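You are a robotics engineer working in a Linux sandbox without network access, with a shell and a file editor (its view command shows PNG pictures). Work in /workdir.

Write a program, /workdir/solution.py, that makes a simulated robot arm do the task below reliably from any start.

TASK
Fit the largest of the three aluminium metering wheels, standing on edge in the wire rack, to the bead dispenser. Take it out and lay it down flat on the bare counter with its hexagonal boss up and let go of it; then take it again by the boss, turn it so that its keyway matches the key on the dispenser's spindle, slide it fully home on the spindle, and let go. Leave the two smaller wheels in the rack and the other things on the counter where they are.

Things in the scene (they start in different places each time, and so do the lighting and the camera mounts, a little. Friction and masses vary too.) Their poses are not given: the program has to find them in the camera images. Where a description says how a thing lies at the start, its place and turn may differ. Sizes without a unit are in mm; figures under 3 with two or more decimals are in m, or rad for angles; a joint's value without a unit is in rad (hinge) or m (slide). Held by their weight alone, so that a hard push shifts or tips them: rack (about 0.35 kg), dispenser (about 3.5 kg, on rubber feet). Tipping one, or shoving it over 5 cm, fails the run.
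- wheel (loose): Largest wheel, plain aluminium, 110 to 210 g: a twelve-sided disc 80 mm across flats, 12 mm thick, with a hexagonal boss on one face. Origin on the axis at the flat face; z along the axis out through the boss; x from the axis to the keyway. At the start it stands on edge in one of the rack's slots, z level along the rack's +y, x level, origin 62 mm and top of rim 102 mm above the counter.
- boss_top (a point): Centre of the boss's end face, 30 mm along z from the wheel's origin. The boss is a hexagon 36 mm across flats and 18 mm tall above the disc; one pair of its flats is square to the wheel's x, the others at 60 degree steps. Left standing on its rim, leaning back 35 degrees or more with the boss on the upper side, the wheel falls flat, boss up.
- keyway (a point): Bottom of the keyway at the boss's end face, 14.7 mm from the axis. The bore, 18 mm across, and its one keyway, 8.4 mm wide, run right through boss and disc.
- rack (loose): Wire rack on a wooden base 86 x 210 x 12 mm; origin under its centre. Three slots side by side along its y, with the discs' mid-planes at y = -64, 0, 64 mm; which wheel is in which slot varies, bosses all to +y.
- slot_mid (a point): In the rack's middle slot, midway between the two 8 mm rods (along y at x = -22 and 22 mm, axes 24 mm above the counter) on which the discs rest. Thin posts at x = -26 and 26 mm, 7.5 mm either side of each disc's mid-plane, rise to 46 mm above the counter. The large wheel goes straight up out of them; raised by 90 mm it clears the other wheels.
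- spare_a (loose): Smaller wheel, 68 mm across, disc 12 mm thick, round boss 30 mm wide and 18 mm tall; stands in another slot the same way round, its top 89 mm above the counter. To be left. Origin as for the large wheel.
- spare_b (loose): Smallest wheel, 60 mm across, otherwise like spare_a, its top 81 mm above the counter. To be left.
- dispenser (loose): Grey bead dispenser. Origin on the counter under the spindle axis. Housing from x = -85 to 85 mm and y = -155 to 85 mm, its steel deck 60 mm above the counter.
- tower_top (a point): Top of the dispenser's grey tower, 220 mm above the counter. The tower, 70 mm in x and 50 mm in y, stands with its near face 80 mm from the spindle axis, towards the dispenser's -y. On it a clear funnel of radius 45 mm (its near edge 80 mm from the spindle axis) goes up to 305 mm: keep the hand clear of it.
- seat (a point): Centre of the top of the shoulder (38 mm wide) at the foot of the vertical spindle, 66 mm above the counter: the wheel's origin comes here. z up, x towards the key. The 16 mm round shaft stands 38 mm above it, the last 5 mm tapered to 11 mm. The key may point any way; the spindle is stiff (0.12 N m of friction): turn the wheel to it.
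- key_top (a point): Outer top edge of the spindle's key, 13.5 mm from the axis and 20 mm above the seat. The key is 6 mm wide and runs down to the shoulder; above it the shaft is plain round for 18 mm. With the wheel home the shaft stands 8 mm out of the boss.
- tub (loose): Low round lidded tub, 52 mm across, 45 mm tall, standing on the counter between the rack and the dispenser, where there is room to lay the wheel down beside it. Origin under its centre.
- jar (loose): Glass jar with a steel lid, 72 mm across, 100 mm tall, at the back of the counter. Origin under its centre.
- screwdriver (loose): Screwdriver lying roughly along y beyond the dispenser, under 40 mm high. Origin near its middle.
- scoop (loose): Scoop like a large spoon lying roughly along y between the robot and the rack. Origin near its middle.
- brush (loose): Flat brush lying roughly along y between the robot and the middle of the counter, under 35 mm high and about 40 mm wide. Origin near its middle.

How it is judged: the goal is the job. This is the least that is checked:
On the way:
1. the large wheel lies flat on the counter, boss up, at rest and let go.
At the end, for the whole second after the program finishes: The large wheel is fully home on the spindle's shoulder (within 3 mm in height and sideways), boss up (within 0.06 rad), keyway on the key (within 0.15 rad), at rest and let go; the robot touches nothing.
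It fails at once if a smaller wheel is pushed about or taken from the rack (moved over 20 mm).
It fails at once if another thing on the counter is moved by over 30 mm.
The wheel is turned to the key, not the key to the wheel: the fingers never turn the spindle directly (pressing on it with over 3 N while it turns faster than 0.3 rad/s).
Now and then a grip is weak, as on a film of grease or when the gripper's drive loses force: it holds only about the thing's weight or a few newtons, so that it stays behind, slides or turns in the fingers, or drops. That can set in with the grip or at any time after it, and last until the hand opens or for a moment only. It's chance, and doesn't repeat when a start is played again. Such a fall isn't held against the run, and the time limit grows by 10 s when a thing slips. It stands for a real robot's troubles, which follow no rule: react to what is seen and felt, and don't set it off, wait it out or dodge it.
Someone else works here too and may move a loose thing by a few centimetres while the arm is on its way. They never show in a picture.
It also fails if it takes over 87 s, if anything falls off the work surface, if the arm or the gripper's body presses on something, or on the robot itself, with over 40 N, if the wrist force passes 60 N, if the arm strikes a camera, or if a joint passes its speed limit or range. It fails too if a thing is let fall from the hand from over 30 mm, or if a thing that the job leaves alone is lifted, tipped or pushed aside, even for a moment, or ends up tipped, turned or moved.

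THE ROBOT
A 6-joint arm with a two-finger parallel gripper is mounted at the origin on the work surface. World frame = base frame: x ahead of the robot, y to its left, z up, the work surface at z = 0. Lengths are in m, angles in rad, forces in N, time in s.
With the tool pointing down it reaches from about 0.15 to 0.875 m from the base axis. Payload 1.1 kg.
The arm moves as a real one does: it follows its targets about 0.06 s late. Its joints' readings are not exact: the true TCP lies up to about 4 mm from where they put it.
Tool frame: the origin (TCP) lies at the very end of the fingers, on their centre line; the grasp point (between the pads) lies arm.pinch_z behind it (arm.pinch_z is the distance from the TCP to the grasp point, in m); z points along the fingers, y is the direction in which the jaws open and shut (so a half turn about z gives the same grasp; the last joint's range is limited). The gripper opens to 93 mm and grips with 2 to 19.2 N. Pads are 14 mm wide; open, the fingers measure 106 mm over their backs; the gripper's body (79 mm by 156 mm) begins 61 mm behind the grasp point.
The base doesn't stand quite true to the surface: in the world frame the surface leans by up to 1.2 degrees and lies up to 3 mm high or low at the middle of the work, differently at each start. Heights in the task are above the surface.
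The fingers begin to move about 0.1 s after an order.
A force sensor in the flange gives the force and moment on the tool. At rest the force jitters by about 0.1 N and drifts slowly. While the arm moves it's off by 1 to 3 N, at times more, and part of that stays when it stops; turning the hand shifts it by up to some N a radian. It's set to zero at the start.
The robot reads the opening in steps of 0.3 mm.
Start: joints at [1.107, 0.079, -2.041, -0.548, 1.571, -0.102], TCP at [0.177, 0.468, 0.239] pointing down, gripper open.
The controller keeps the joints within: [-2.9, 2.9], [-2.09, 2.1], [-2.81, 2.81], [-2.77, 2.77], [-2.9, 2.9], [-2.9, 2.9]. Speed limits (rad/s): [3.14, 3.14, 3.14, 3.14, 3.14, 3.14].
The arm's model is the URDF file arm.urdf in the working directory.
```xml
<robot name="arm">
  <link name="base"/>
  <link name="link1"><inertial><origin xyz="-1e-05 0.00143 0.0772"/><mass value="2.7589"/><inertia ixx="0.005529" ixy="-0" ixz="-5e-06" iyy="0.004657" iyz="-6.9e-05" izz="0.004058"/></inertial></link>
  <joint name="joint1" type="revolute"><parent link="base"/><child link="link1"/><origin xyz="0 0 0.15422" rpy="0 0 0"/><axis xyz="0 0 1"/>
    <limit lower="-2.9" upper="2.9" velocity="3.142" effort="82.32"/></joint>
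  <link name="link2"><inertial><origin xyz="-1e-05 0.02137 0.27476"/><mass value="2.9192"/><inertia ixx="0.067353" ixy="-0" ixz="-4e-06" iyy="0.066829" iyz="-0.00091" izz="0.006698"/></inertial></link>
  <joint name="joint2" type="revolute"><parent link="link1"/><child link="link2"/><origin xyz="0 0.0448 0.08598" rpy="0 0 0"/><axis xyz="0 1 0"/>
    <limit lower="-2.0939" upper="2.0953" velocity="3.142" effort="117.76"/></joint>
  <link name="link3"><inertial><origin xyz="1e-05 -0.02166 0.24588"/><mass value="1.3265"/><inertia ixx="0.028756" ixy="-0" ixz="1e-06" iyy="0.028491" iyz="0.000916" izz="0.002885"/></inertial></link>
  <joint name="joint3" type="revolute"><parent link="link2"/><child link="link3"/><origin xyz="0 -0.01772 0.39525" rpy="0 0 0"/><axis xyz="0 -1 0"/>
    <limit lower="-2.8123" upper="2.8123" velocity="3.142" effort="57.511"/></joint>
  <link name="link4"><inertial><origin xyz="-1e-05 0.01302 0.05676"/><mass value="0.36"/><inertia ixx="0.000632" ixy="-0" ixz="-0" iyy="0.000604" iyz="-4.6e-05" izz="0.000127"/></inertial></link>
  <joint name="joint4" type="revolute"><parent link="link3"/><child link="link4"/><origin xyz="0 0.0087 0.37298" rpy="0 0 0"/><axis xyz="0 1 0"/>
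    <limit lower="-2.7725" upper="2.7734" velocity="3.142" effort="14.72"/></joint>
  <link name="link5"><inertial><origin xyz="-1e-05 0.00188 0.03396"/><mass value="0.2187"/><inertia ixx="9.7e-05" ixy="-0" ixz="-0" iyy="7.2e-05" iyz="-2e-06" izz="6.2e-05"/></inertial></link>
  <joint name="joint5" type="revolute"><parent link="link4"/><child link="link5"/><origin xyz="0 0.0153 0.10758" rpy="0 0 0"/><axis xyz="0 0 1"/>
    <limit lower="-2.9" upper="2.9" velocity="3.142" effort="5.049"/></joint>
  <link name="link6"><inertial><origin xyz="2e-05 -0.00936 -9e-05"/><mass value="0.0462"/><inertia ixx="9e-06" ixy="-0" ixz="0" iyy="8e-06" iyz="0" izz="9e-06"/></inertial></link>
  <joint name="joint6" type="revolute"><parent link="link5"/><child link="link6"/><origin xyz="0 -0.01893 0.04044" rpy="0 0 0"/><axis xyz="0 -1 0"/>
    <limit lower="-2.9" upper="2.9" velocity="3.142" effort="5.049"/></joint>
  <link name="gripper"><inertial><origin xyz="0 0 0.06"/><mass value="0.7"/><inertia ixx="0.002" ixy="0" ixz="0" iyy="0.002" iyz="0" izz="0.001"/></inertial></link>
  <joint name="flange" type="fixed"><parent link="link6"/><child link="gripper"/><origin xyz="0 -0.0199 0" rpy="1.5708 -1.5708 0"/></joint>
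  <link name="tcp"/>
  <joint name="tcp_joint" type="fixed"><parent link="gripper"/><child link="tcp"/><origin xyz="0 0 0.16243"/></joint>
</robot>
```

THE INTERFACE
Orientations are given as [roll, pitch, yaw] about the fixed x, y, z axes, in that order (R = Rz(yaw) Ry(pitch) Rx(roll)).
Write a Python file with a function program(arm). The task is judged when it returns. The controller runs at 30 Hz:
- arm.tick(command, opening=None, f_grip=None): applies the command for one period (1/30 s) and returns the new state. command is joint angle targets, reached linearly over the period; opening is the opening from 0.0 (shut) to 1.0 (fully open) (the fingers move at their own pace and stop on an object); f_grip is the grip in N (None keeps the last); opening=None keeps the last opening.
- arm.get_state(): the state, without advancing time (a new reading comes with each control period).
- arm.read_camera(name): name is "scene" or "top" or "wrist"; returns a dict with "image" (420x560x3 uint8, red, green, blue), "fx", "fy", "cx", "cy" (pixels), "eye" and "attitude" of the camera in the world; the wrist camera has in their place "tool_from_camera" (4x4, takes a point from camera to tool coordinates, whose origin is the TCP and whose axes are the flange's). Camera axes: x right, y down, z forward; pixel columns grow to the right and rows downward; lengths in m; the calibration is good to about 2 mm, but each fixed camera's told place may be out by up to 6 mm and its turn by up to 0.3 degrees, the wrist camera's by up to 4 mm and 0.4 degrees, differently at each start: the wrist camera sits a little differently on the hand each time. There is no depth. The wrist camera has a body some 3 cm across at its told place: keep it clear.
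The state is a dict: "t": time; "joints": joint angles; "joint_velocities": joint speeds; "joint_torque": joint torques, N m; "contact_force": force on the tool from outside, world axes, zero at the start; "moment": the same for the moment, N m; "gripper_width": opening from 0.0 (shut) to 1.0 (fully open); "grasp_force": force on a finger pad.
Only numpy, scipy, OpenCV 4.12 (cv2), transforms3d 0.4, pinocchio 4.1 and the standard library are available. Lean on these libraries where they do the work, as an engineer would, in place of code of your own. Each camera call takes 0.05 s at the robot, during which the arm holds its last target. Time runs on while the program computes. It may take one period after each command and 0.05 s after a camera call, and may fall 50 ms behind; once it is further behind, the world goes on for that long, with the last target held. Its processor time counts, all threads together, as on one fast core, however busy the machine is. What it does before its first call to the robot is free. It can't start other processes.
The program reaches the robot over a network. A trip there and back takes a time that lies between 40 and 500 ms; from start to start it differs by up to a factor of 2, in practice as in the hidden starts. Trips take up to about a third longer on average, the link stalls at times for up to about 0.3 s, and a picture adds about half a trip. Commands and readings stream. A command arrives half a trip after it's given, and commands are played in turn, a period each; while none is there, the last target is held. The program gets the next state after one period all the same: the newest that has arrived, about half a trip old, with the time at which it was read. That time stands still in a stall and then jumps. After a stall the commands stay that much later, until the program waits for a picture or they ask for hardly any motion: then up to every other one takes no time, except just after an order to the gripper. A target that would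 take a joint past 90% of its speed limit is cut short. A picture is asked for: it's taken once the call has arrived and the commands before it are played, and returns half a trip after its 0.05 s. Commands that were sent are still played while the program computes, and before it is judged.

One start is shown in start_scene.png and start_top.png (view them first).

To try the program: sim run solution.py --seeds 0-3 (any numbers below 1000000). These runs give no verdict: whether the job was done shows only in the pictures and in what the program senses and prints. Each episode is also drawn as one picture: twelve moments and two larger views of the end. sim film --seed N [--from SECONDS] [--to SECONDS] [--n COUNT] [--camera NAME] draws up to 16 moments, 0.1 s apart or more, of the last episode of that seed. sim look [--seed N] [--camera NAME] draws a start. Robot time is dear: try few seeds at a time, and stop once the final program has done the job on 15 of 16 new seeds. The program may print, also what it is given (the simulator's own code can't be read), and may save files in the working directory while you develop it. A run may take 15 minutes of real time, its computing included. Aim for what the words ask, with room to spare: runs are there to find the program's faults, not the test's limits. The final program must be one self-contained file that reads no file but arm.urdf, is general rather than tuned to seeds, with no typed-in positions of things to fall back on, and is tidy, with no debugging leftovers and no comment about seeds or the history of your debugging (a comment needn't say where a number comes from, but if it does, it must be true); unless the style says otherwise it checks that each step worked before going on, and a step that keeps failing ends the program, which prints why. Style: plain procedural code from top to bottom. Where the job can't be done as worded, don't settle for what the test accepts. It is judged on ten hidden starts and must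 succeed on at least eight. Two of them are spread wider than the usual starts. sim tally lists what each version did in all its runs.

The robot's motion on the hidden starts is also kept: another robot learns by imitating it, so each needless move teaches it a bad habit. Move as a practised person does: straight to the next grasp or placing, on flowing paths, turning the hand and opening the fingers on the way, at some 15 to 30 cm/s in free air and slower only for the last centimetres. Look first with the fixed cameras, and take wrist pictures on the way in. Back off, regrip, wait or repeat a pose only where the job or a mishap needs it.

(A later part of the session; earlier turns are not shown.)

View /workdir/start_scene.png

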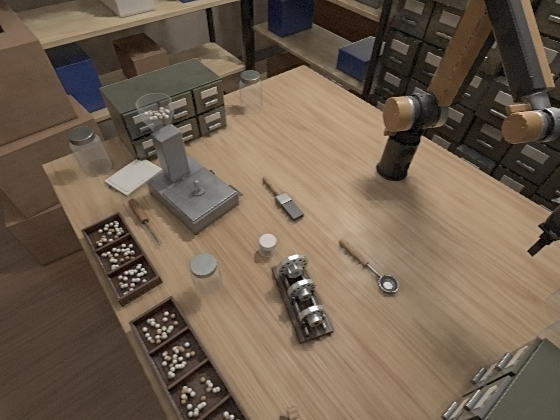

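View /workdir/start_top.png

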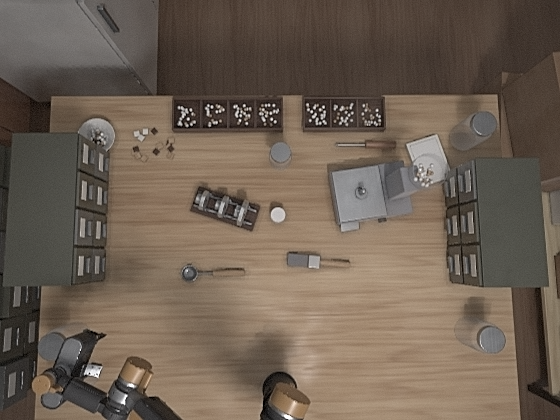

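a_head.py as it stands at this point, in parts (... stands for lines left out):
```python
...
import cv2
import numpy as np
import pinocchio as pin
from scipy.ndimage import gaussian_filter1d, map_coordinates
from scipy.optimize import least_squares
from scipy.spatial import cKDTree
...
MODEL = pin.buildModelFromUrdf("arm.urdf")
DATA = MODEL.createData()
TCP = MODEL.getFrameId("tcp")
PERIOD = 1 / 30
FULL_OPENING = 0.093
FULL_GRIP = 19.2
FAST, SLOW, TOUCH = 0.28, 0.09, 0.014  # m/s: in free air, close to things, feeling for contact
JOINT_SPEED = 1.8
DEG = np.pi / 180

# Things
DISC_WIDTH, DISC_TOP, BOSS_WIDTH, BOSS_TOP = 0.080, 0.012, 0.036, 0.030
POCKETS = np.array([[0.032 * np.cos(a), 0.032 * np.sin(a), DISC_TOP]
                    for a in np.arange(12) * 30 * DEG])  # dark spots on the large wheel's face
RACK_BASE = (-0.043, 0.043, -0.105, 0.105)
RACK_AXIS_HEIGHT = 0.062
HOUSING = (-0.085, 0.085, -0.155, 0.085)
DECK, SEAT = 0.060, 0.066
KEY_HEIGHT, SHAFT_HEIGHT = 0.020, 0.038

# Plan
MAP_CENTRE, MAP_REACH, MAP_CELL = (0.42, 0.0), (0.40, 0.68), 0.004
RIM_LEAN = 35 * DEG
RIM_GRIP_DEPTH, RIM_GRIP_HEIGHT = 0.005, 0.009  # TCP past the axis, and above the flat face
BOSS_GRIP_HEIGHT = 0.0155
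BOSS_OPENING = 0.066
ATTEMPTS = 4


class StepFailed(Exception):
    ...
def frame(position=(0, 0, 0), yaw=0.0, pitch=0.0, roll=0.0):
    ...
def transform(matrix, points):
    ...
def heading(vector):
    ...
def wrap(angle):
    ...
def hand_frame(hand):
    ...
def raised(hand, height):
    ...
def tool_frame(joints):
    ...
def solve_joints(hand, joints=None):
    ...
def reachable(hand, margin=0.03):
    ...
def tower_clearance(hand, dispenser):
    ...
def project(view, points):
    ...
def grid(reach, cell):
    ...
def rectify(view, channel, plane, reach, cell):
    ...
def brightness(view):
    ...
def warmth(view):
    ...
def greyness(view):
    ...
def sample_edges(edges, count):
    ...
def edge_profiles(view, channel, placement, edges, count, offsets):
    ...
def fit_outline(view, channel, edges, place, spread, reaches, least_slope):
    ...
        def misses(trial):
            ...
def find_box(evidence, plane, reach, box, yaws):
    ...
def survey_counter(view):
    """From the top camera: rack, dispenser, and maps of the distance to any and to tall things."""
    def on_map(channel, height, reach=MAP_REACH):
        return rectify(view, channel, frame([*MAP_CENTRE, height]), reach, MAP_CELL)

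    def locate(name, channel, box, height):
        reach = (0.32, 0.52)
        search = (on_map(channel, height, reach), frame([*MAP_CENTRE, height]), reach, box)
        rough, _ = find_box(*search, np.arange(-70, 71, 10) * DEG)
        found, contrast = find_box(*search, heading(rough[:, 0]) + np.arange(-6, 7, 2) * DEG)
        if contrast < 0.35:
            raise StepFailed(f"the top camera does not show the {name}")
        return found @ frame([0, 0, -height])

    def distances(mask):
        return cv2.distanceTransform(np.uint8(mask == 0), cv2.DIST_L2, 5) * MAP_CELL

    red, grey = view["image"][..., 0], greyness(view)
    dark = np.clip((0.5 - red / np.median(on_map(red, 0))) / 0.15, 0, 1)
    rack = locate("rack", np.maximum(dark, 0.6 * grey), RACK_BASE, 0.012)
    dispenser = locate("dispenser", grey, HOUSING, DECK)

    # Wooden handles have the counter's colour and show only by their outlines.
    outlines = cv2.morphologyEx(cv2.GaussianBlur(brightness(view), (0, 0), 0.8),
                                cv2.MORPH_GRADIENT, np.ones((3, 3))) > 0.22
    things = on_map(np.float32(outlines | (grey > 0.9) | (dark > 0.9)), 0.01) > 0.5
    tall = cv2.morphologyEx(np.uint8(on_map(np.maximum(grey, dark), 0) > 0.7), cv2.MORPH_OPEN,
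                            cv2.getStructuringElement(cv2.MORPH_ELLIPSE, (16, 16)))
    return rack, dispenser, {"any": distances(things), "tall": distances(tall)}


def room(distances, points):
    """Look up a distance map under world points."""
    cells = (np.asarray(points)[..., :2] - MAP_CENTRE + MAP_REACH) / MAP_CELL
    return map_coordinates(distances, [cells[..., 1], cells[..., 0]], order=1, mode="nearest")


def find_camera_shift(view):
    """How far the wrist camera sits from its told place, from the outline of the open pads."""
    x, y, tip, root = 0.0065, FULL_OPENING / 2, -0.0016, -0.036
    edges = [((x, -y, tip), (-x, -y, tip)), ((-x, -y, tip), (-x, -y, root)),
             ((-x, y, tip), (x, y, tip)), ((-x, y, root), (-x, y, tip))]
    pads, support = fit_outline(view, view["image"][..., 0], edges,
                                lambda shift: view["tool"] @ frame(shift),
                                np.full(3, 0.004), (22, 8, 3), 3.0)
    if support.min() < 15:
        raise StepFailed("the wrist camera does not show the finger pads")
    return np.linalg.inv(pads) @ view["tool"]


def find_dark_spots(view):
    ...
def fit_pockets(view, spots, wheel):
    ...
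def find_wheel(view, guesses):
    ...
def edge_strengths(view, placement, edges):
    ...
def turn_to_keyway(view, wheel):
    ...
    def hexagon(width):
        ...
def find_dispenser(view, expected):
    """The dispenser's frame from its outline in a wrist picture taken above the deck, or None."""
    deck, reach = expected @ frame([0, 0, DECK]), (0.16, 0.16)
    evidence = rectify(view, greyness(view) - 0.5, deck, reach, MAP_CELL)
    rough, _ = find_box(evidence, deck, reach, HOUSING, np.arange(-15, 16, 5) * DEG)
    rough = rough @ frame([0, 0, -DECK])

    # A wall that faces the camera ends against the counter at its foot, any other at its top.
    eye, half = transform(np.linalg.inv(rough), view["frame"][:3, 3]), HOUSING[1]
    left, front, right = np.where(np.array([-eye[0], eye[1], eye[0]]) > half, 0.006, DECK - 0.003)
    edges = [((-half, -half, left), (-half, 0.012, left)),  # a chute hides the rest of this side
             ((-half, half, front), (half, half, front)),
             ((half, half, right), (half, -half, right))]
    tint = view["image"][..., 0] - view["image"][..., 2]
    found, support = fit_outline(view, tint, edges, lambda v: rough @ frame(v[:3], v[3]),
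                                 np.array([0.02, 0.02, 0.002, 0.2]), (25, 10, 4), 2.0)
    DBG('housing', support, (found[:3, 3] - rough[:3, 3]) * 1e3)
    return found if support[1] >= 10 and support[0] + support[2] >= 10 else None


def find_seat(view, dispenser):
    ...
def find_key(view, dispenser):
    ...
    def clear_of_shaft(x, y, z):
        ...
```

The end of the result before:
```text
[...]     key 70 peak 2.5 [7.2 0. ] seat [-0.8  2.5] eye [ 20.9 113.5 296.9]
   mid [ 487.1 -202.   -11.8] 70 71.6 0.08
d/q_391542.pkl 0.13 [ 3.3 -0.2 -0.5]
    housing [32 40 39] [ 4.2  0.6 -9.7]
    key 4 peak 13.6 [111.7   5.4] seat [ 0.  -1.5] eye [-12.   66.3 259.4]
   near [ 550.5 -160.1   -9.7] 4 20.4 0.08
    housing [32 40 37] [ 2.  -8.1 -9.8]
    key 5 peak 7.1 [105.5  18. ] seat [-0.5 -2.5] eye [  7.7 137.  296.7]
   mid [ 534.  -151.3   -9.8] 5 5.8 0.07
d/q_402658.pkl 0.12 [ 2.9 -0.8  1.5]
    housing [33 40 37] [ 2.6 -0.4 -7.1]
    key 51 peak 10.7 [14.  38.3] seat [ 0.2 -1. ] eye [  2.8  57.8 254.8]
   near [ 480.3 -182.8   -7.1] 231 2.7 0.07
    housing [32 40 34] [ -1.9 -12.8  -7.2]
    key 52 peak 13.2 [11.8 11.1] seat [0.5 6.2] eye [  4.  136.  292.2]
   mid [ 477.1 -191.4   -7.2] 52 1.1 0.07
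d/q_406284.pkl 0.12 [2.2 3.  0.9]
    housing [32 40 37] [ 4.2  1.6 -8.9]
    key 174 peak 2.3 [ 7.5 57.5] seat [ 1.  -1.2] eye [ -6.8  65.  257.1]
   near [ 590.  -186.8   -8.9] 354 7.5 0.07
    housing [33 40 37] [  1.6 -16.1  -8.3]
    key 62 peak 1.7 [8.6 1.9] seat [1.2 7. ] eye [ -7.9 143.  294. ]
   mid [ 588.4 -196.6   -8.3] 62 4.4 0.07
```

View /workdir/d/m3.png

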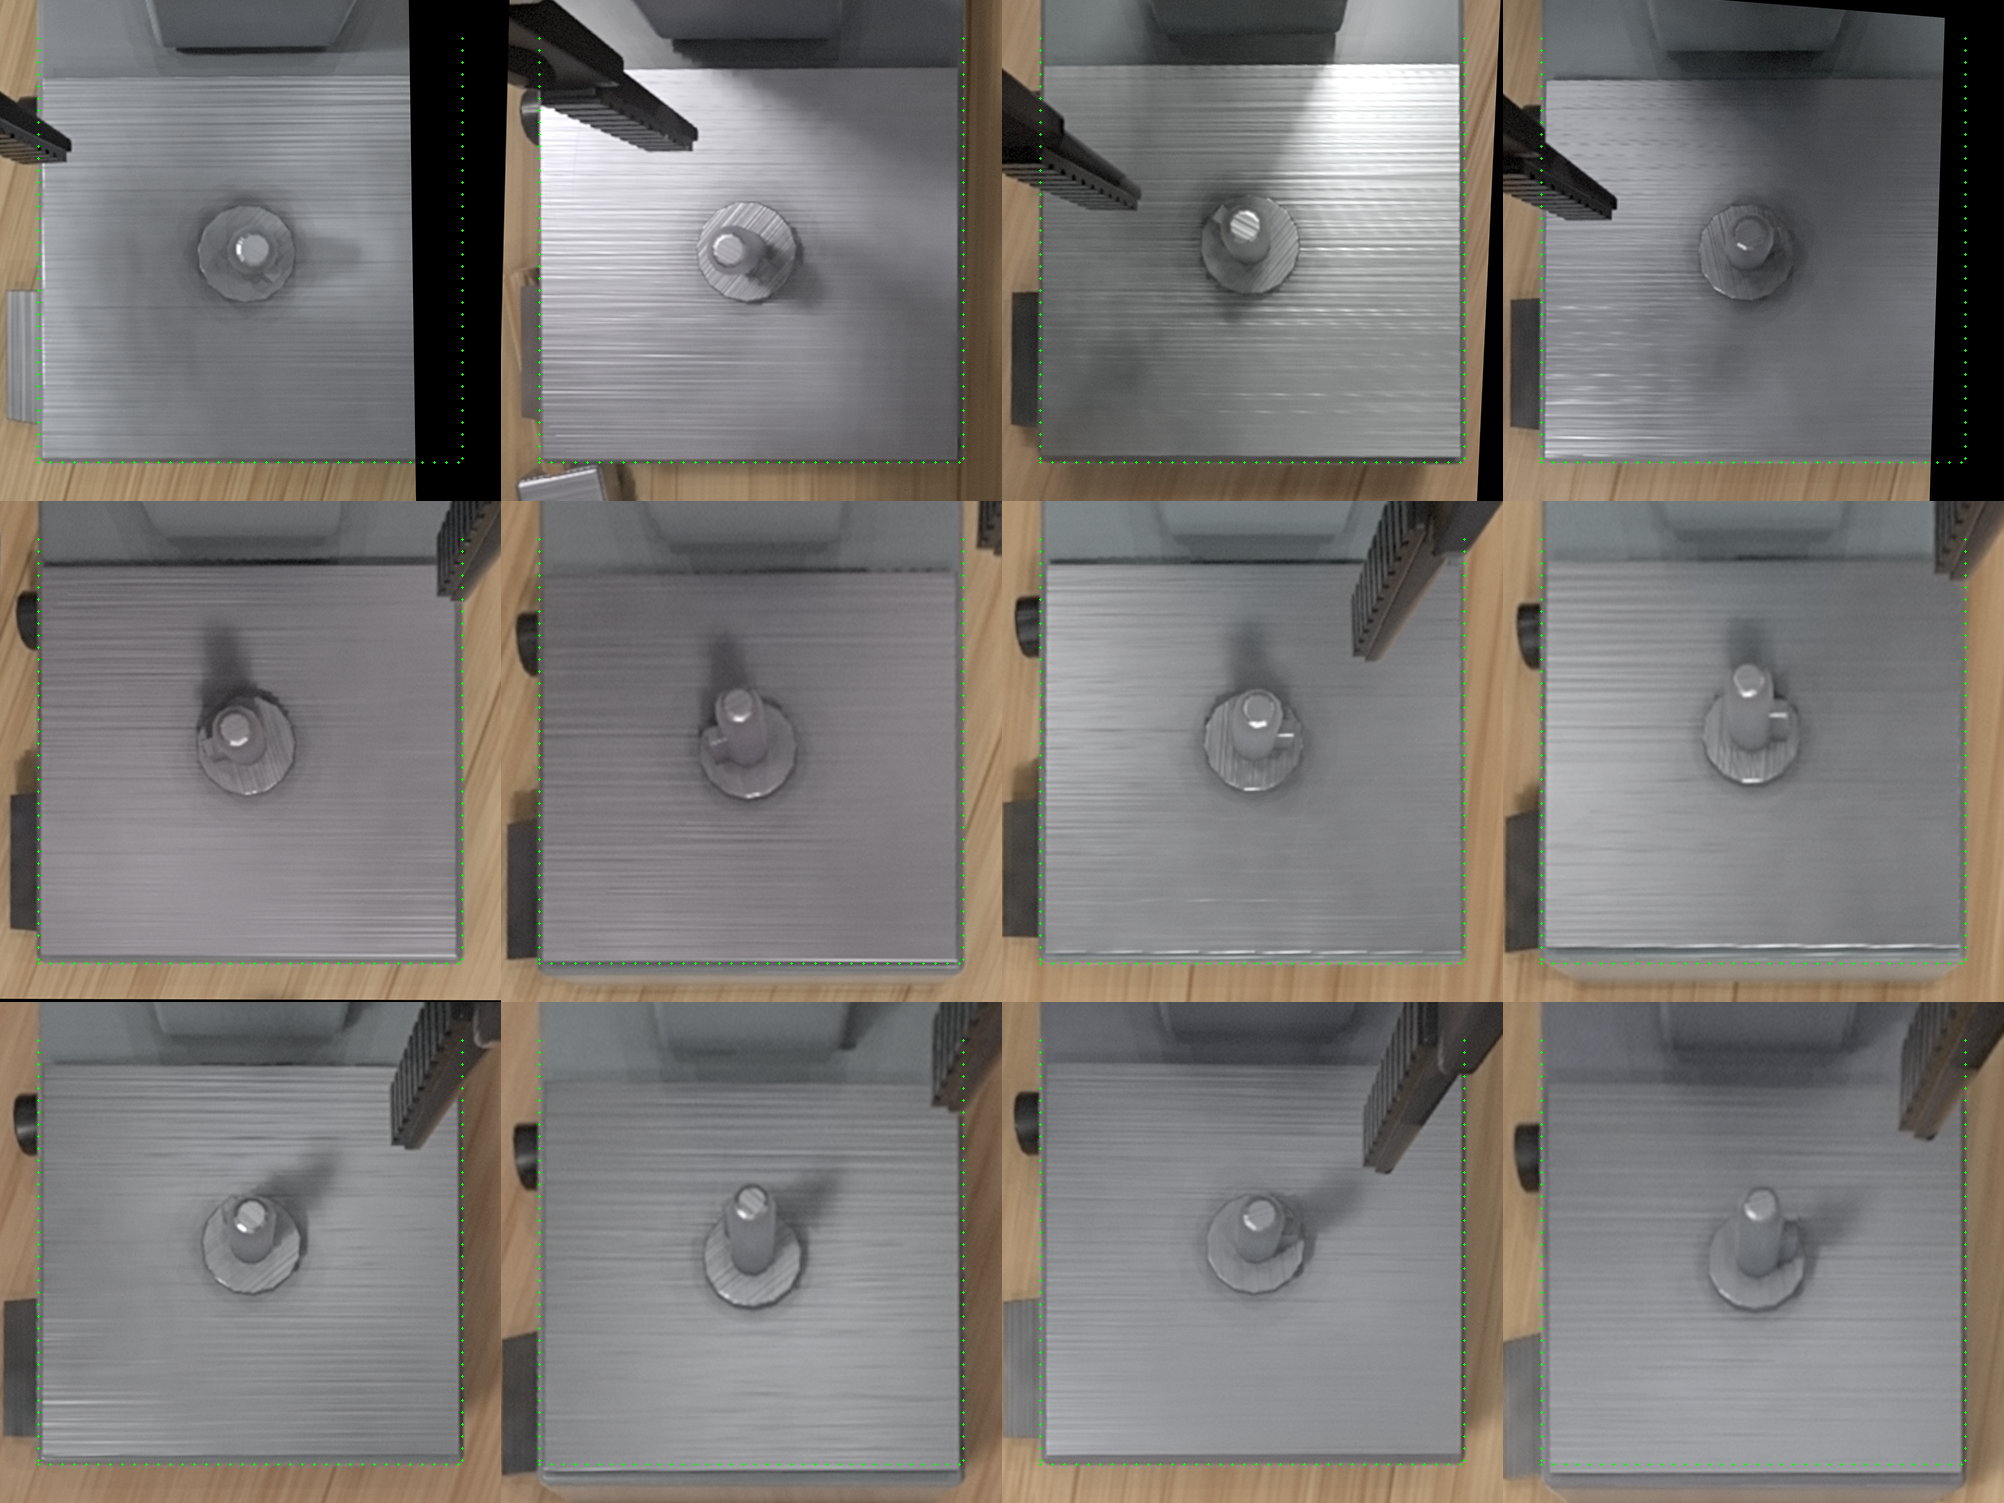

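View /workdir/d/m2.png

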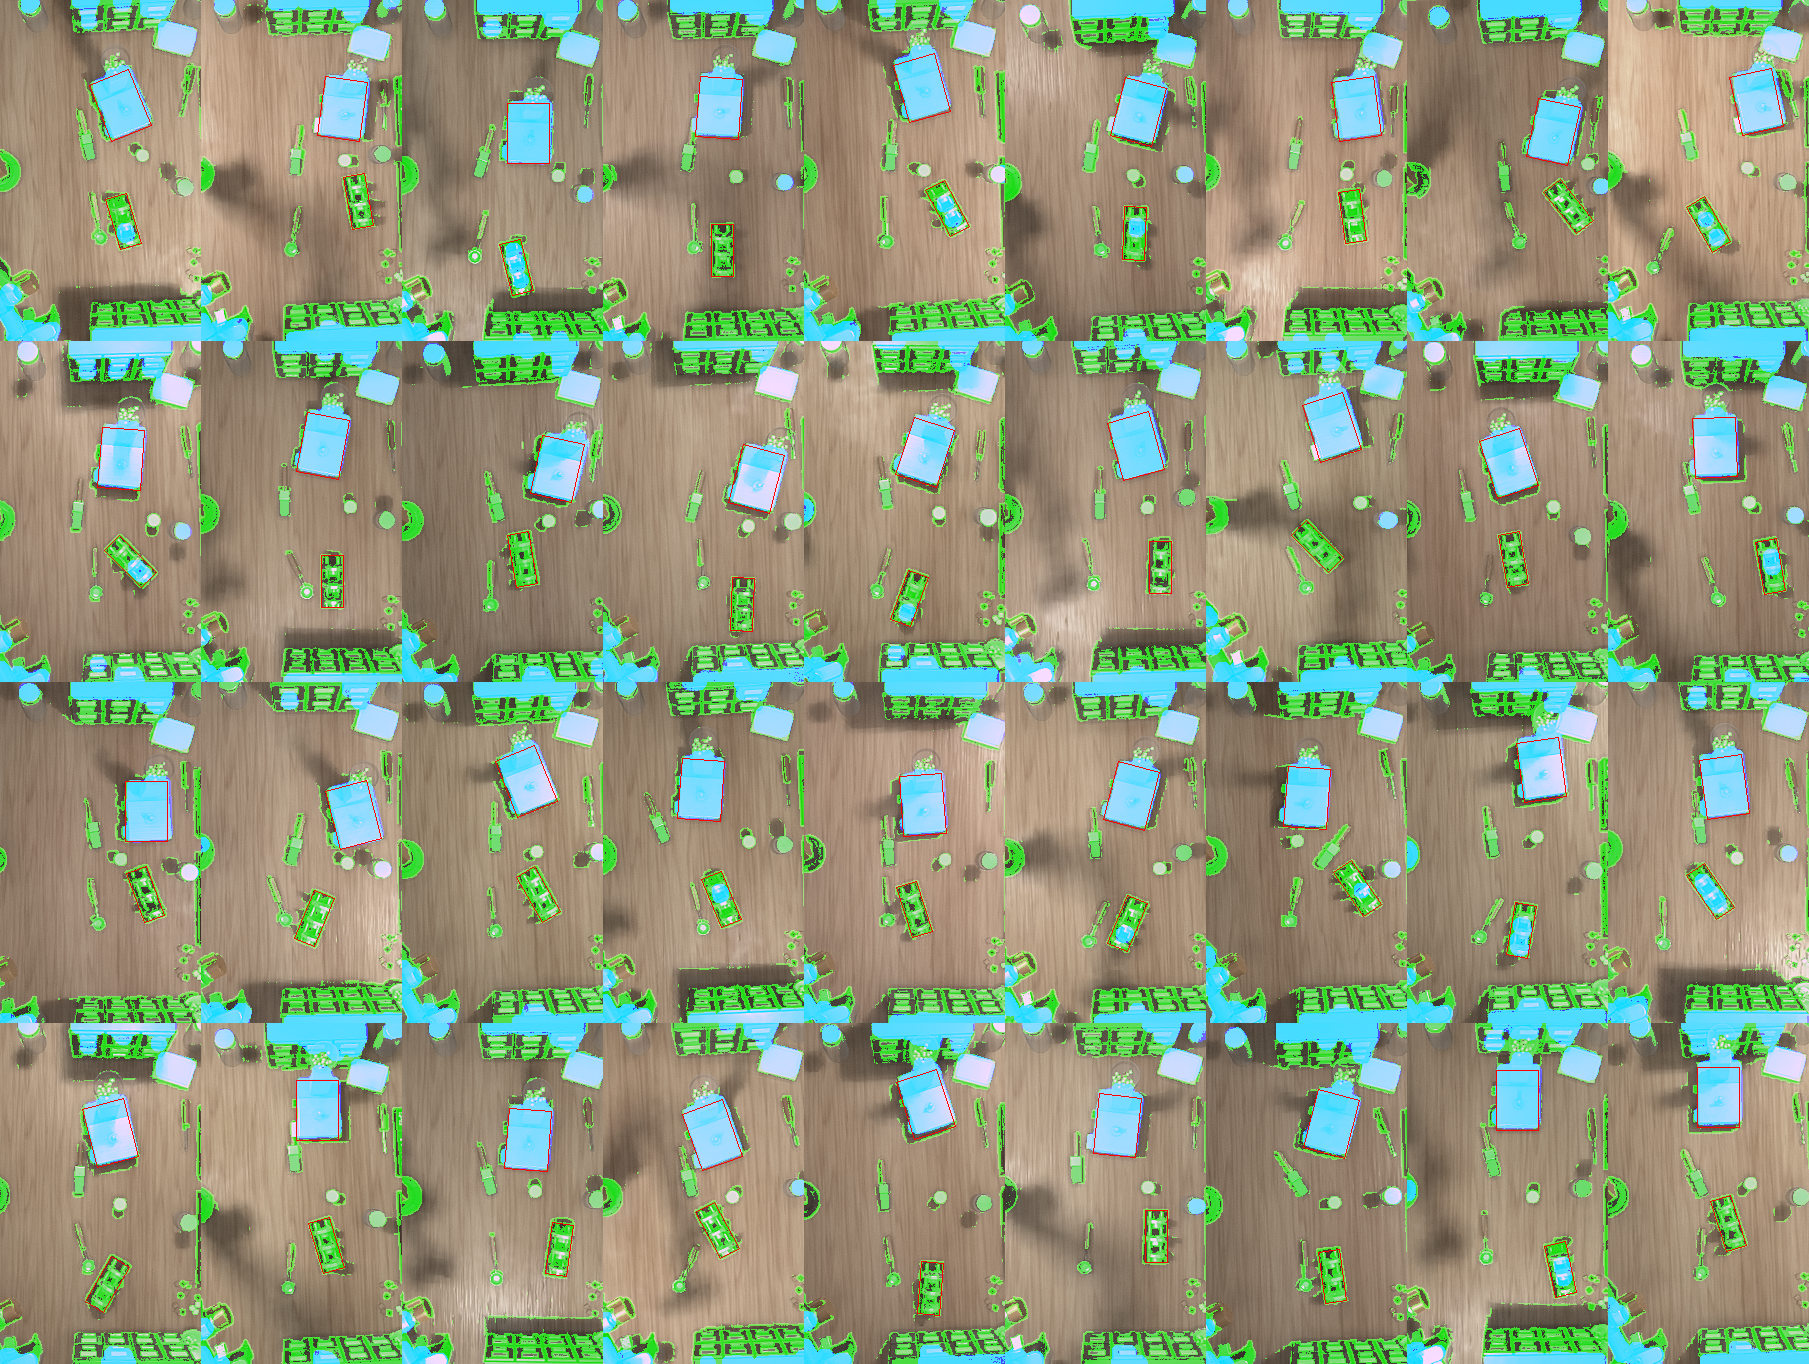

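```bash
cd /workdir; python3 - <<'E'
s=open('a_head.py').read()
a=s.index("    tall = cv2.morphologyEx(");b=s.index("    return rack, dispenser, {")
s=s[:a]+'''    # The wide things (rack, dispenser, jar, cabinets) are also the tall ones.
    tall = cv2.morphologyEx(np.uint8(things), cv2.MORPH_CLOSE, np.ones((7, 7)))
    tall = cv2.morphologyEx(tall, cv2.MORPH_OPEN, cv2.getStructuringElement(cv2.MORPH_ELLIPSE, (19, 19)))
'''+s[b:]
a=s.index("    # A wall that faces");b=s.index("    tint = view")
s=s[:a]+'''    half, height = HOUSING[1], 0.052  # the housing's rounded edge lies a little below the deck
    edges = [((-half, -half, height), (-half, 0.012, height)),  # a chute hides the rest of this side
             ((-half, half, height), (half, half, height)),
             ((half, half, height), (half, -half, height))]
'''+s[b:]
open('a_head.py','w').write(s)
E
cat > b_body.py <<'E'

# ---------------------------------------------------------------- moving and sensing

def command(robot, hand, opening=None):
    """Send one period's target; `opening` is in metres."""
    joints = solve_joints(hand, robot["joints"])
    if joints is None:
        raise StepFailed("the path leaves the arm's reach")
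    limit = MODEL.upperPositionLimit - 0.015
    robot["hand"], robot["joints"] = np.array(hand), joints
    robot["state"] = robot["arm"].tick(np.clip(joints, -limit, limit),
                                       None if opening is None else opening / FULL_OPENING, FULL_GRIP)


def move(robot, legs, opening=None, stop=None, blend=0.45):
    """Flow through the (hand, speed) legs with rounded corners. False if `stop` ended it early."""
    hands, times, joints = [robot["hand"]], [0.0], robot["joints"]
    for hand, speed in legs:
        for between in np.linspace(hands[-1], hand, 5)[1:]:
            onward = solve_joints(between, joints)
            if onward is None:
                raise StepFailed("the path leaves the arm's reach")
            times.append(times[-1] + max(np.linalg.norm((between - hands[-1])[:3]) / speed,
                                         np.abs(onward - joints).max() / JOINT_SPEED, 1e-3))
            hands.append(between)
            joints = onward
    window = np.hanning(round(blend / PERIOD) + 2)[1:-1]
    ticks = np.arange(2 - len(window), np.ceil(times[-1] / PERIOD) + len(window)) * PERIOD
    path = np.array([np.convolve(np.interp(ticks, times, column), window / window.sum(), "valid")
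                     for column in np.transpose(hands)]).T
    for hand in path:
        step = hand - robot["hand"]
        command(robot, hand, opening)
        opening = None
        if stop is not None and stop():
            if np.abs(step).max() > 0.002:
                for share in (0.75, 0.5, 0.25):
                    command(robot, robot["hand"] + share * step)
            return False
    return True


def width(robot):
    return robot["state"]["gripper_width"] * FULL_OPENING


def force(robot):
    return np.array(robot["state"]["contact_force"])


def felt(robot, limit):
    """A test for whether the force on the hand has changed by more than `limit` since now."""
    before = force(robot)
    return lambda: np.linalg.norm(force(robot) - before) > limit


def close_on(robot, size):
    """Shut the fingers; True if they stop on something of the given size."""
    command(robot, robot["hand"], 0.0)
    for _ in range(75):
        command(robot, robot["hand"])
        if robot["state"]["grasp_force"] > 0.7 * FULL_GRIP or width(robot) < size - 0.008:
            break
    return abs(width(robot) - size) < 0.004


def let_go(robot, opening):
    """Open the fingers and wait until they are clear of what they held."""
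    clear = min(width(robot) + 0.004, opening - 0.002)
    command(robot, robot["hand"], opening)
    for _ in range(75):
        if width(robot) > clear:
            return
        command(robot, robot["hand"])
    raise StepFailed("the fingers do not open")


def press_down(robot, legs, limit):
    """Follow the legs until pushed back with `limit` newtons, then ease off to where that was felt."""
    before = force(robot)
    if move(robot, legs, stop=lambda: force(robot)[2] - before[2] > limit, blend=0.3):
        return False
    overshoot = tool_frame(robot["state"]["joints"])[2, 3] - robot["hand"][2]
    move(robot, [(raised(robot["hand"], overshoot), SLOW)], blend=0.07)
    return True


def look(robot, camera="wrist"):
    picture = robot["arm"].read_camera(camera)
    robot["state"] = robot["arm"].get_state()
    tool = tool_frame(robot["state"]["joints"])
    if camera == "wrist":
        placement = tool @ robot["camera_shift"] @ picture["tool_from_camera"]
    else:
        placement = frame(picture["eye"], *picture["attitude"][::-1])
    matrix = np.array([[picture["fx"], 0, picture["cx"]], [0, picture["fy"], picture["cy"]], [0, 0, 1]])
    return {"image": np.float32(picture["image"]), "matrix": matrix, "frame": placement, "tool": tool}


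# ---------------------------------------------------------------- planning

def make_hand(position, yaw, lean, point=(0, 0, 0)):
    """The hand that brings a point of the tool frame to `position`, yaw within the wrist's range."""
    tcp = position - transform(frame(yaw=yaw, pitch=lean, roll=np.pi), point)
    return np.array([*tcp, heading(tcp) + wrap(yaw - heading(tcp)), lean])


def levelling_lean(held):
    """The lean at which a wheel, given in the tool frame, has its boss straight up."""
    return np.arctan2(-held[0, 2], -held[2, 2])


def lying_guesses(heights):
    return [frame([0, 0, z], yaw) for z in heights for yaw in np.arange(0, 30, 5) * DEG]


def plan_rim_grip(wheel, maps):
    """The grip on the standing wheel's rim, leaning less if a cabinet is close on the boss side."""
    yaw = heading(wheel[:, 2])
    position = transform(wheel, [0, 0, RIM_GRIP_HEIGHT]) - [0, 0, RIM_GRIP_DEPTH]
    steps = np.arange(0.06, 0.20, MAP_CELL)
    blocked = room(maps["tall"], position + np.outer(steps, wheel[:3, 2])) == 0
    past_rack = np.cumsum(~blocked) > 0
    space = steps[blocked & past_rack].min(initial=1.0)
    for lean in np.arange(RIM_LEAN, 19 * DEG, -3 * DEG):
        if CAMERA[0] * np.cos(lean) - CAMERA[2] * np.sin(lean) + 0.018 < space:
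            break
    DBG('rim', space, lean / DEG, wheel[:3, 3] * 1e3)
    return make_hand(position, yaw, lean)


def plan_key_view(dispenser):
    """Camera nearly over the spindle, with the gripper on the side away from the tower."""
    return make_hand(transform(dispenser, [0.005, 0.028, 0.28]), heading(dispenser[:, 0]), -10 * DEG, CAMERA)


def way_down(start, place):
    """Legs from above the rack to just above the place, high until most of the way is covered."""
    over = place + 0.12 * (start - place)
    over[2] = place[2] + 0.115
    return [(over, FAST), (raised(place, 0.035), 0.2)]


def way_up(place, goal):
    """Legs from the laid wheel to a hand above the dispenser, righting the hand as it rises."""
    over = place + [0.25, 0.25, 1.0, 0.35, 0.6] * (goal - place)
    return [(raised(place, 0.05), 0.2), (over, FAST), (goal, FAST)]


def plan_place(maps, start, dispenser, lean, counter):
    """The leaning hand that lays the wheel on bare counter, with room, near the way onward."""
    x, y = grid((0.24, 0.40), 0.0125)
    spots = np.c_[x.ravel() + 0.44, y.ravel(), np.full(x.size, counter + RIM_GRIP_HEIGHT)]
    spots = spots[(room(maps["any"], spots) > 0.06) & (np.linalg.norm(spots, axis=1) > 0.26)]
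    way = np.linalg.norm((spots - start[:3])[:, :2], axis=1) + 2 * np.linalg.norm(spots - dispenser[:3, 3], axis=1)
    # Discs (map, forward, sideways, radius) under wheel and fingers, gripper's body and wrist.
    discs = ([("any", 0, 0, 0.056), ("tall", 0, 0, 0.08), ("tall", -0.14, 0, 0.045)]
             + [("any", -0.048, side, 0.028) for side in (-0.052, 0, 0.052)]
             + [("tall", -0.09, side, 0.035) for side in (-0.045, 0.045)])
    options = []
    for turn in np.arange(70, 161, 15) * DEG:
        yaws = heading(spots.T) + turn
        ahead = np.c_[np.cos(yaws), np.sin(yaws)]
        margins = np.min([room(maps[name], spots[:, :2] + u * ahead + v * ahead[:, ::-1] * [-1, 1]) - radius
                          for name, u, v, radius in discs], axis=0)
        costs = way + 0.1 * np.abs(yaws - start[3]) + 14 * np.maximum(0.03 - margins, 0)
        options += [(costs[i], np.array([*spots[i], yaws[i], lean])) for i in np.flatnonzero(margins > 0.005)]
    for _, place in sorted(options, key=lambda option: option[0]):
        if not reachable(place, margin=0.2):
            continue
        pin.forwardKinematics(MODEL, DATA, solve_joints(place))
        wrist = np.array([DATA.oMi[joint].translation for joint in (4, 5)])
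        if (wrist[0, 2] < 0.10 or np.hypot(*wrist[0, :2]) < 0.19
                or np.any((room(maps["tall"], wrist) < 0.06) & (wrist[:, 2] < 0.16))):
            continue
        route = [start] + [hand for hand, _ in way_down(start, place) + way_up(place, plan_key_view(dispenser))]
        if all(tower_clearance(hand, dispenser) > 0.04
               for a, b in zip(route, route[1:]) for hand in np.linspace(a, b, 5)):
            DBG('place', place[:3] * 1e3, place[3:] / DEG, solve_joints(place))
            return place
    raise StepFailed("there is no bare counter on which to lay the wheel")


def plan_boss_grip(wheel, dispenser, key):
    """The grip on the pair of flats that leaves the hand clear of the tower with the wheel home."""
    for lean in np.arange(0, 31, 5) * DEG:
        options = []
        for flat in np.arange(30, 360, 60) * DEG:
            point = [0.005 * np.sin(lean), 0, -0.006 * np.sin(lean) * 0]
            height = BOSS_GRIP_HEIGHT + 0.007 * np.sin(lean)
            grip = make_hand(transform(wheel, [0, 0, height]), heading(wheel[:, 0]) + flat, lean, point)
            home = make_hand(transform(dispenser, [0, 0, SEAT + height]),
                             heading(dispenser[:, 0]) + key + flat, lean, point)
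            clearance = min(tower_clearance(raised(home, rise), dispenser) for rise in (0, 0.05))
            away = np.cos(key + flat - np.pi / 2)
            if clearance > 0.009 and away > 0.3 and reachable(grip, 0.06) and reachable(home, 0.06):
                options.append((away, grip))
        if options:
            DBG('boss', lean / DEG, [np.arccos(o[0]) / DEG for o in options])
            return max(options, key=lambda option: option[0])[1]
    raise StepFailed("no grip on the boss keeps the hand clear of the tower")


def plan_hover(held, dispenser, key):
    """The upright hand above the spindle from which the camera looks down inside the deck's edge."""
    yaw = heading(dispenser[:, 0]) + key + heading(held[:, 0])
    hand = make_hand(transform(dispenser, [0, 0, 0.135 + 0.04 * abs(levelling_lean(held))]), yaw, 0)
    eye = transform(np.linalg.inv(dispenser) @ hand_frame(hand), CAMERA)
    hand[:3] += dispenser[:3, 1] * (0.070 - eye[1])
    return hand


def plan_home(held, dispenser, key):
    """The hand at which the held wheel is home, keyway on the key."""
    lean = levelling_lean(held)
    keyway = heading((frame(pitch=lean, roll=np.pi) @ held)[:, 0])
    return make_hand(transform(dispenser, [0, 0, SEAT]), heading(dispenser[:, 0]) + key - keyway,
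                     lean, held[:3, 3])


# ---------------------------------------------------------------- the steps of the job

def see_held_wheel(view, held):
    """The wheel in the tool frame as it is now, allowing for a slip between the pads, or None."""
    guesses = [frame([0, 0, sag]) @ view["tool"] @ frame(pitch=swing) @ held
               for sag in (0, -0.008) for swing in np.array([0, -12, 12, -25, 25, -40, 40]) * DEG]
    wheel = find_wheel(view, guesses)
    if wheel is None:
        return None
    seen = np.linalg.inv(view["tool"]) @ turn_to_keyway(view, wheel)
    DBG('held', held[:3, 3] * 1e3, seen[:3, 3] * 1e3, levelling_lean(held) / DEG, levelling_lean(seen) / DEG, 'roll', seen[1, 2] / DEG, 'x', heading(held[:, 0]) / DEG, heading(seen[:, 0]) / DEG)
    return seen


def take_from_rack(robot, rack, maps):
    """Grip the large wheel's rim; returns the wheel's frame, or None if the grip failed."""
    eye = transform(rack, [0, 0.172, 0.275])
    move(robot, [(make_hand(eye, heading(rack[:, 1]), 26 * DEG, CAMERA), FAST)], FULL_OPENING)
    wheel = find_wheel(look(robot), [rack @ frame([0, 0, RACK_AXIS_HEIGHT + rise], roll=-np.pi / 2)
                                     for rise in (-0.008, 0, 0.008)])
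    if wheel is None:
        return None
    grip = plan_rim_grip(wheel, maps)
    before = grip + [*(0.015 * wheel[:2, 2]), 0.03, 0, 0]
    if move(robot, [(before, 0.22), (grip, SLOW)], stop=felt(robot, 8)) and close_on(robot, DISC_WIDTH):
        return wheel
    let_go(robot, FULL_OPENING)
    move(robot, [(raised(robot["hand"], 0.06), 0.2)])
    return None


def lay_down(robot, standing, dispenser, maps):
    """Lift the wheel out, lay it flat and let go; returns its frame, or None if it was lost."""
    held = np.linalg.inv(hand_frame(robot["hand"])) @ standing
    lifted = raised(robot["hand"], 0.10)
    counter = 0.0
    place = plan_place(maps, lifted, dispenser, max(levelling_lean(held), -MAX_LEAN), counter)
    legs = [(raised(robot["hand"], 0.025), 0.12), (lifted, FAST)] + way_down(lifted, place)
    if not move(robot, legs, stop=lambda: width(robot) < DISC_WIDTH - 0.006):
        return None
    held = see_held_wheel(look(robot), held)
    if held is None:
        return None
    lean = max(levelling_lean(held), -MAX_LEAN)
    place = make_hand([*place[:2], counter], place[3], lean, held[:3, 3])
    if not press_down(robot, [(raised(place, 0.009), SLOW), (raised(place, -0.014), TOUCH)], 3.5):
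        raise StepFailed("the wheel does not meet the counter")
    wheel = tool_frame(robot["state"]["joints"]) @ held
    DBG('laid', wheel[:3, 3] * 1e3)
    let_go(robot, FULL_OPENING)
    return frame(wheel[:3, 3], heading(wheel[:, 0]))


def read_key(robot, dispenser):
    """Look down on the spindle; returns the dispenser's frame and the key's angle in it."""
    legs = way_up(robot["hand"], plan_key_view(dispenser))
    for attempt in range(ATTEMPTS):
        move(robot, legs, BOSS_OPENING if attempt else None)
        view = look(robot)
        dispenser = find_dispenser(view, dispenser)
        if dispenser is None:
            raise StepFailed("the wrist camera does not show the dispenser")
        key, certainty = find_key(view, dispenser)
        if certainty > 2:
            return dispenser, key
        legs = [(plan_key_view(dispenser @ frame([0.025 * (-1) ** attempt, 0, 0])), FAST)]
    raise StepFailed("the key cannot be made out")


def take_by_boss(robot, wheel, dispenser, key):
    """Grip the boss of the lying wheel; returns the wheel's frame, or None if the grip failed."""
    above = raised(plan_boss_grip(wheel, dispenser, key), 0.065)
    over = above + 0.15 * (robot["hand"] - above)
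    over[2] = max(robot["hand"][2] - 0.01, above[2])
    move(robot, [(over, FAST), (above, 0.2)], BOSS_OPENING)
    view = look(robot)
    seen = find_wheel(view, lying_guesses([wheel[2, 3]]))
    if seen is None:
        return None
    seen = turn_to_keyway(view, seen)
    DBG('lying', (seen - wheel)[:3, 3] * 1e3, wrap(heading(seen[:, 0]) - heading(wheel[:, 0])) / DEG, seen[:2, 2] / DEG)
    grip = plan_boss_grip(seen, dispenser, key)
    if move(robot, [(raised(grip, 0.025), 0.2), (grip, SLOW)], stop=felt(robot, 8)) and close_on(robot, BOSS_WIDTH):
        return seen
    return None


def fit_on_spindle(robot, lying, dispenser, key):
    held = np.linalg.inv(hand_frame(robot["hand"])) @ lying
    hover = plan_hover(held, dispenser, key)
    if not move(robot, way_up(robot["hand"], hover), stop=lambda: width(robot) < BOSS_WIDTH - 0.006):
        return None
    view = look(robot)
    held = see_held_wheel(view, held)
    seen = find_dispenser(view, dispenser)
    DBG('disp2', (np.linalg.inv(dispenser) @ seen)[:3, 3] * 1e3, (heading(seen[:, 0]) - heading(dispenser[:, 0])) / DEG)
    dispenser = seen
    home = plan_home(held, dispenser, key)
    press_down(robot, [(raised(home, SHAFT_HEIGHT + 0.008), SLOW), (raised(home, 0.005), 0.03), (raised(home, -0.008), TOUCH)], 6)
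    DBG('home', (tool_frame(robot["state"]["joints"])[:3, 3] - home[:3]) * 1e3)
    let_go(robot, BOSS_OPENING)
    move(robot, [(raised(home, 0.035), 0.2), (plan_hover(held, dispenser, key), 0.2)])
    view = look(robot)
    wheel = turn_to_keyway(view, find_wheel(view, lying_guesses([SEAT, SEAT + 0.02])))
    local = np.linalg.inv(find_dispenser(view, dispenser) @ frame([0, 0, SEAT], key)) @ wheel
    DBG('FINAL', local[:3, 3] * 1e3, heading(local[:, 0]) / DEG, local[:2, 2] / DEG)


def program(arm):
    state = arm.get_state()
    tool = tool_frame(state["joints"])
    robot = {"arm": arm, "state": state, "joints": state["joints"], "camera_shift": np.eye(4),
             "hand": make_hand(tool[:3, 3], heading(tool[:, 0]), 0)}
    rack, dispenser, maps = survey_counter(look(robot, "top"))
    robot["camera_shift"] = find_camera_shift(look(robot))
    wheel = take_from_rack(robot, rack, maps)
    wheel = lay_down(robot, wheel, dispenser, maps)
    if wheel is None:
        for _ in range(40): command(robot, robot["hand"])
        look(robot); look(robot, "top"); look(robot, "scene"); return
    dispenser, key = read_key(robot, dispenser)
    wheel = take_by_boss(robot, wheel, dispenser, key)
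    fit_on_spindle(robot, wheel, dispenser, key)
E
sed -i 's/^JOINT_SPEED = 1.8/&\nCAMERA = (0.064, 0.0175, -0.142)  # the wrist camera in the tool frame, near enough for planning/; s/^RIM_LEAN = 35 \* DEG/RIM_LEAN, MAX_LEAN = 35 * DEG, 60 * DEG/' a_head.py
cat > z_dev.py <<'E'

import pickle, traceback
np.set_printoptions(precision=1, suppress=True, linewidth=200)
_L={'ticks':[],'views':[],'log':[]}
def DBG(*a):
    t=_L['ticks'][-1][0]['t'] if _L['ticks'] else 0
    m='%.1f '%t+' '.join('%.3g'%x if isinstance(x,(float,np.floating)) else str(np.array(x)) if isinstance(x,list) else str(x) for x in a);_L['log'].append(m);print(m)
_command,_look,_program=command,look,program
def command(robot,hand,opening=None):
    _command(robot,hand,opening);_L['ticks'].append((robot['state'],np.array(hand)))
def look(robot,camera='wrist'):
    import sys
    v=_look(robot,camera);_L['views'].append(dict(v,image=np.uint8(v['image']),who=sys._getframe(1).f_code.co_name,camera=camera,t=robot['state']['t']));return v
def program(arm):
    try:_program(arm)
    except Exception: print(traceback.format_exc()[-700:])
    finally:
        n='d/r_%d.pkl'%int(_L['views'][0]['frame'][0,3]*1e6);pickle.dump(_L,open(n,'wb'));print(n)
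E
cat > mk.sh <<'E'
cat a_head.py b_body.py z_dev.py > dev.py
cat a_head.py b_body.py | grep -v '^ *DBG(' > solution.py
E
sh mk.sh; sim run dev.py --seeds 0-1
```

```text
seed 0: stopped at 7.02 s: the arm or the gripper's body pressed on something with over 40 N (gripper body/arm wrist3 on tub_c2) (7.02 s, 0.14 s of it while the program computed)
  peaks (forces smoothed over 0.04 s; joint_speed as a share of its limit): {'wrist_N': 39.05, 'joint_speed': 0.57}
  printed:
    2.1 rim 1 35 [471.3 235.   66.1]
    4.1 place [502.5  75.    9. ] [123.5 -53.9] [-0.2  0.7 -1.8 -0.2  2.2 -2.6]
    6.3 keyway [6.9 2.9 3.9 2.4 4.  2.4 3.9 2.6 3.9 2.6 3.9 2.9]
    6.3 held [-10.1  -0.    1.2] [-10.    0.   -0.2] -53.9 -55 roll 0.209 x 89.8 90
    d/r_402658.pkl
seed 1: ran (21.04 s, 0.26 s of it while the program computed)
  peaks (forces smoothed over 0.04 s; joint_speed as a share of its limit): {'wrist_N': 15.86, 'joint_speed': 0.58}
  printed:
    2.0 rim 1 35 [474.  344.5  59.8]
    3.9 place [515.  137.5   9. ] [129.9 -54.1] [-0.1  0.8 -1.7 -0.1  2.2 -2.6]
    6.0 keyway [7.2 2.8 4.1 2.3 4.2 2.3 4.  2.4 4.3 2.5 4.3 2.9]
    6.0 held [-10.2   0.    1.2] [-9.8 -0.  -1.8] -54.1 -55.1 roll -0.0519 x 89.6 89.5
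    7.8 laid [514.9 137.6  -1.1]
    10.1 housing [18 39  0] [ 9.3  0.7 -0. ]
    10.1 key 176 peak 1.4 [ 5.  42.7] seat [-0.3  2.3] eye [ -2.8  37.6 214.7]
    10.1 boss 0 [4.5]
    12.1 keyway [2.9 6.2 2.6 4.  2.4 3.9 2.6 4.1 2.6 4.4 2.6 4. ]
    12.1 lying [ 0.8 -0.5 -0.3] 0.0123 [1.2 0.2]
    12.1 boss 0 [4.5]
    15.7 keyway [4.6 1.6 3.1 1.5 3.3 1.4 3.5 1.7 4.  1.4 3.1 1.5]
    15.7 held [ 0.2 -0.3 15.5] [-0.1 -0.5 15.2] 0.682 -0.216 roll 1.06 x 90 90.1
    15.7 housing [22 40 40] [ 2.7 -0.3 -2.7]
    15.7 disp2 [-1.2  0.1 -2.7] 0.347
    18.3 home [ 1.2 -0.6  0.9]
    19.3 keyway [2.5 3.5 1.9 3.5 2.2 3.8 1.7 3.7 1.9 3.4 2.4 5.4]
    19.3 housing [24 40 40] [ 3.8 -0.5 -0. ]
    19.3 FINAL [ 0.8 -0.5  0.7] -0.799 [1.  0.6]
    d/r_406284.pkl
seed 0 drawn, picture: /workdir/pics/film_12_0.png
seed 1 drawn, picture: /workdir/pics/film_12_1.png
2 run
```

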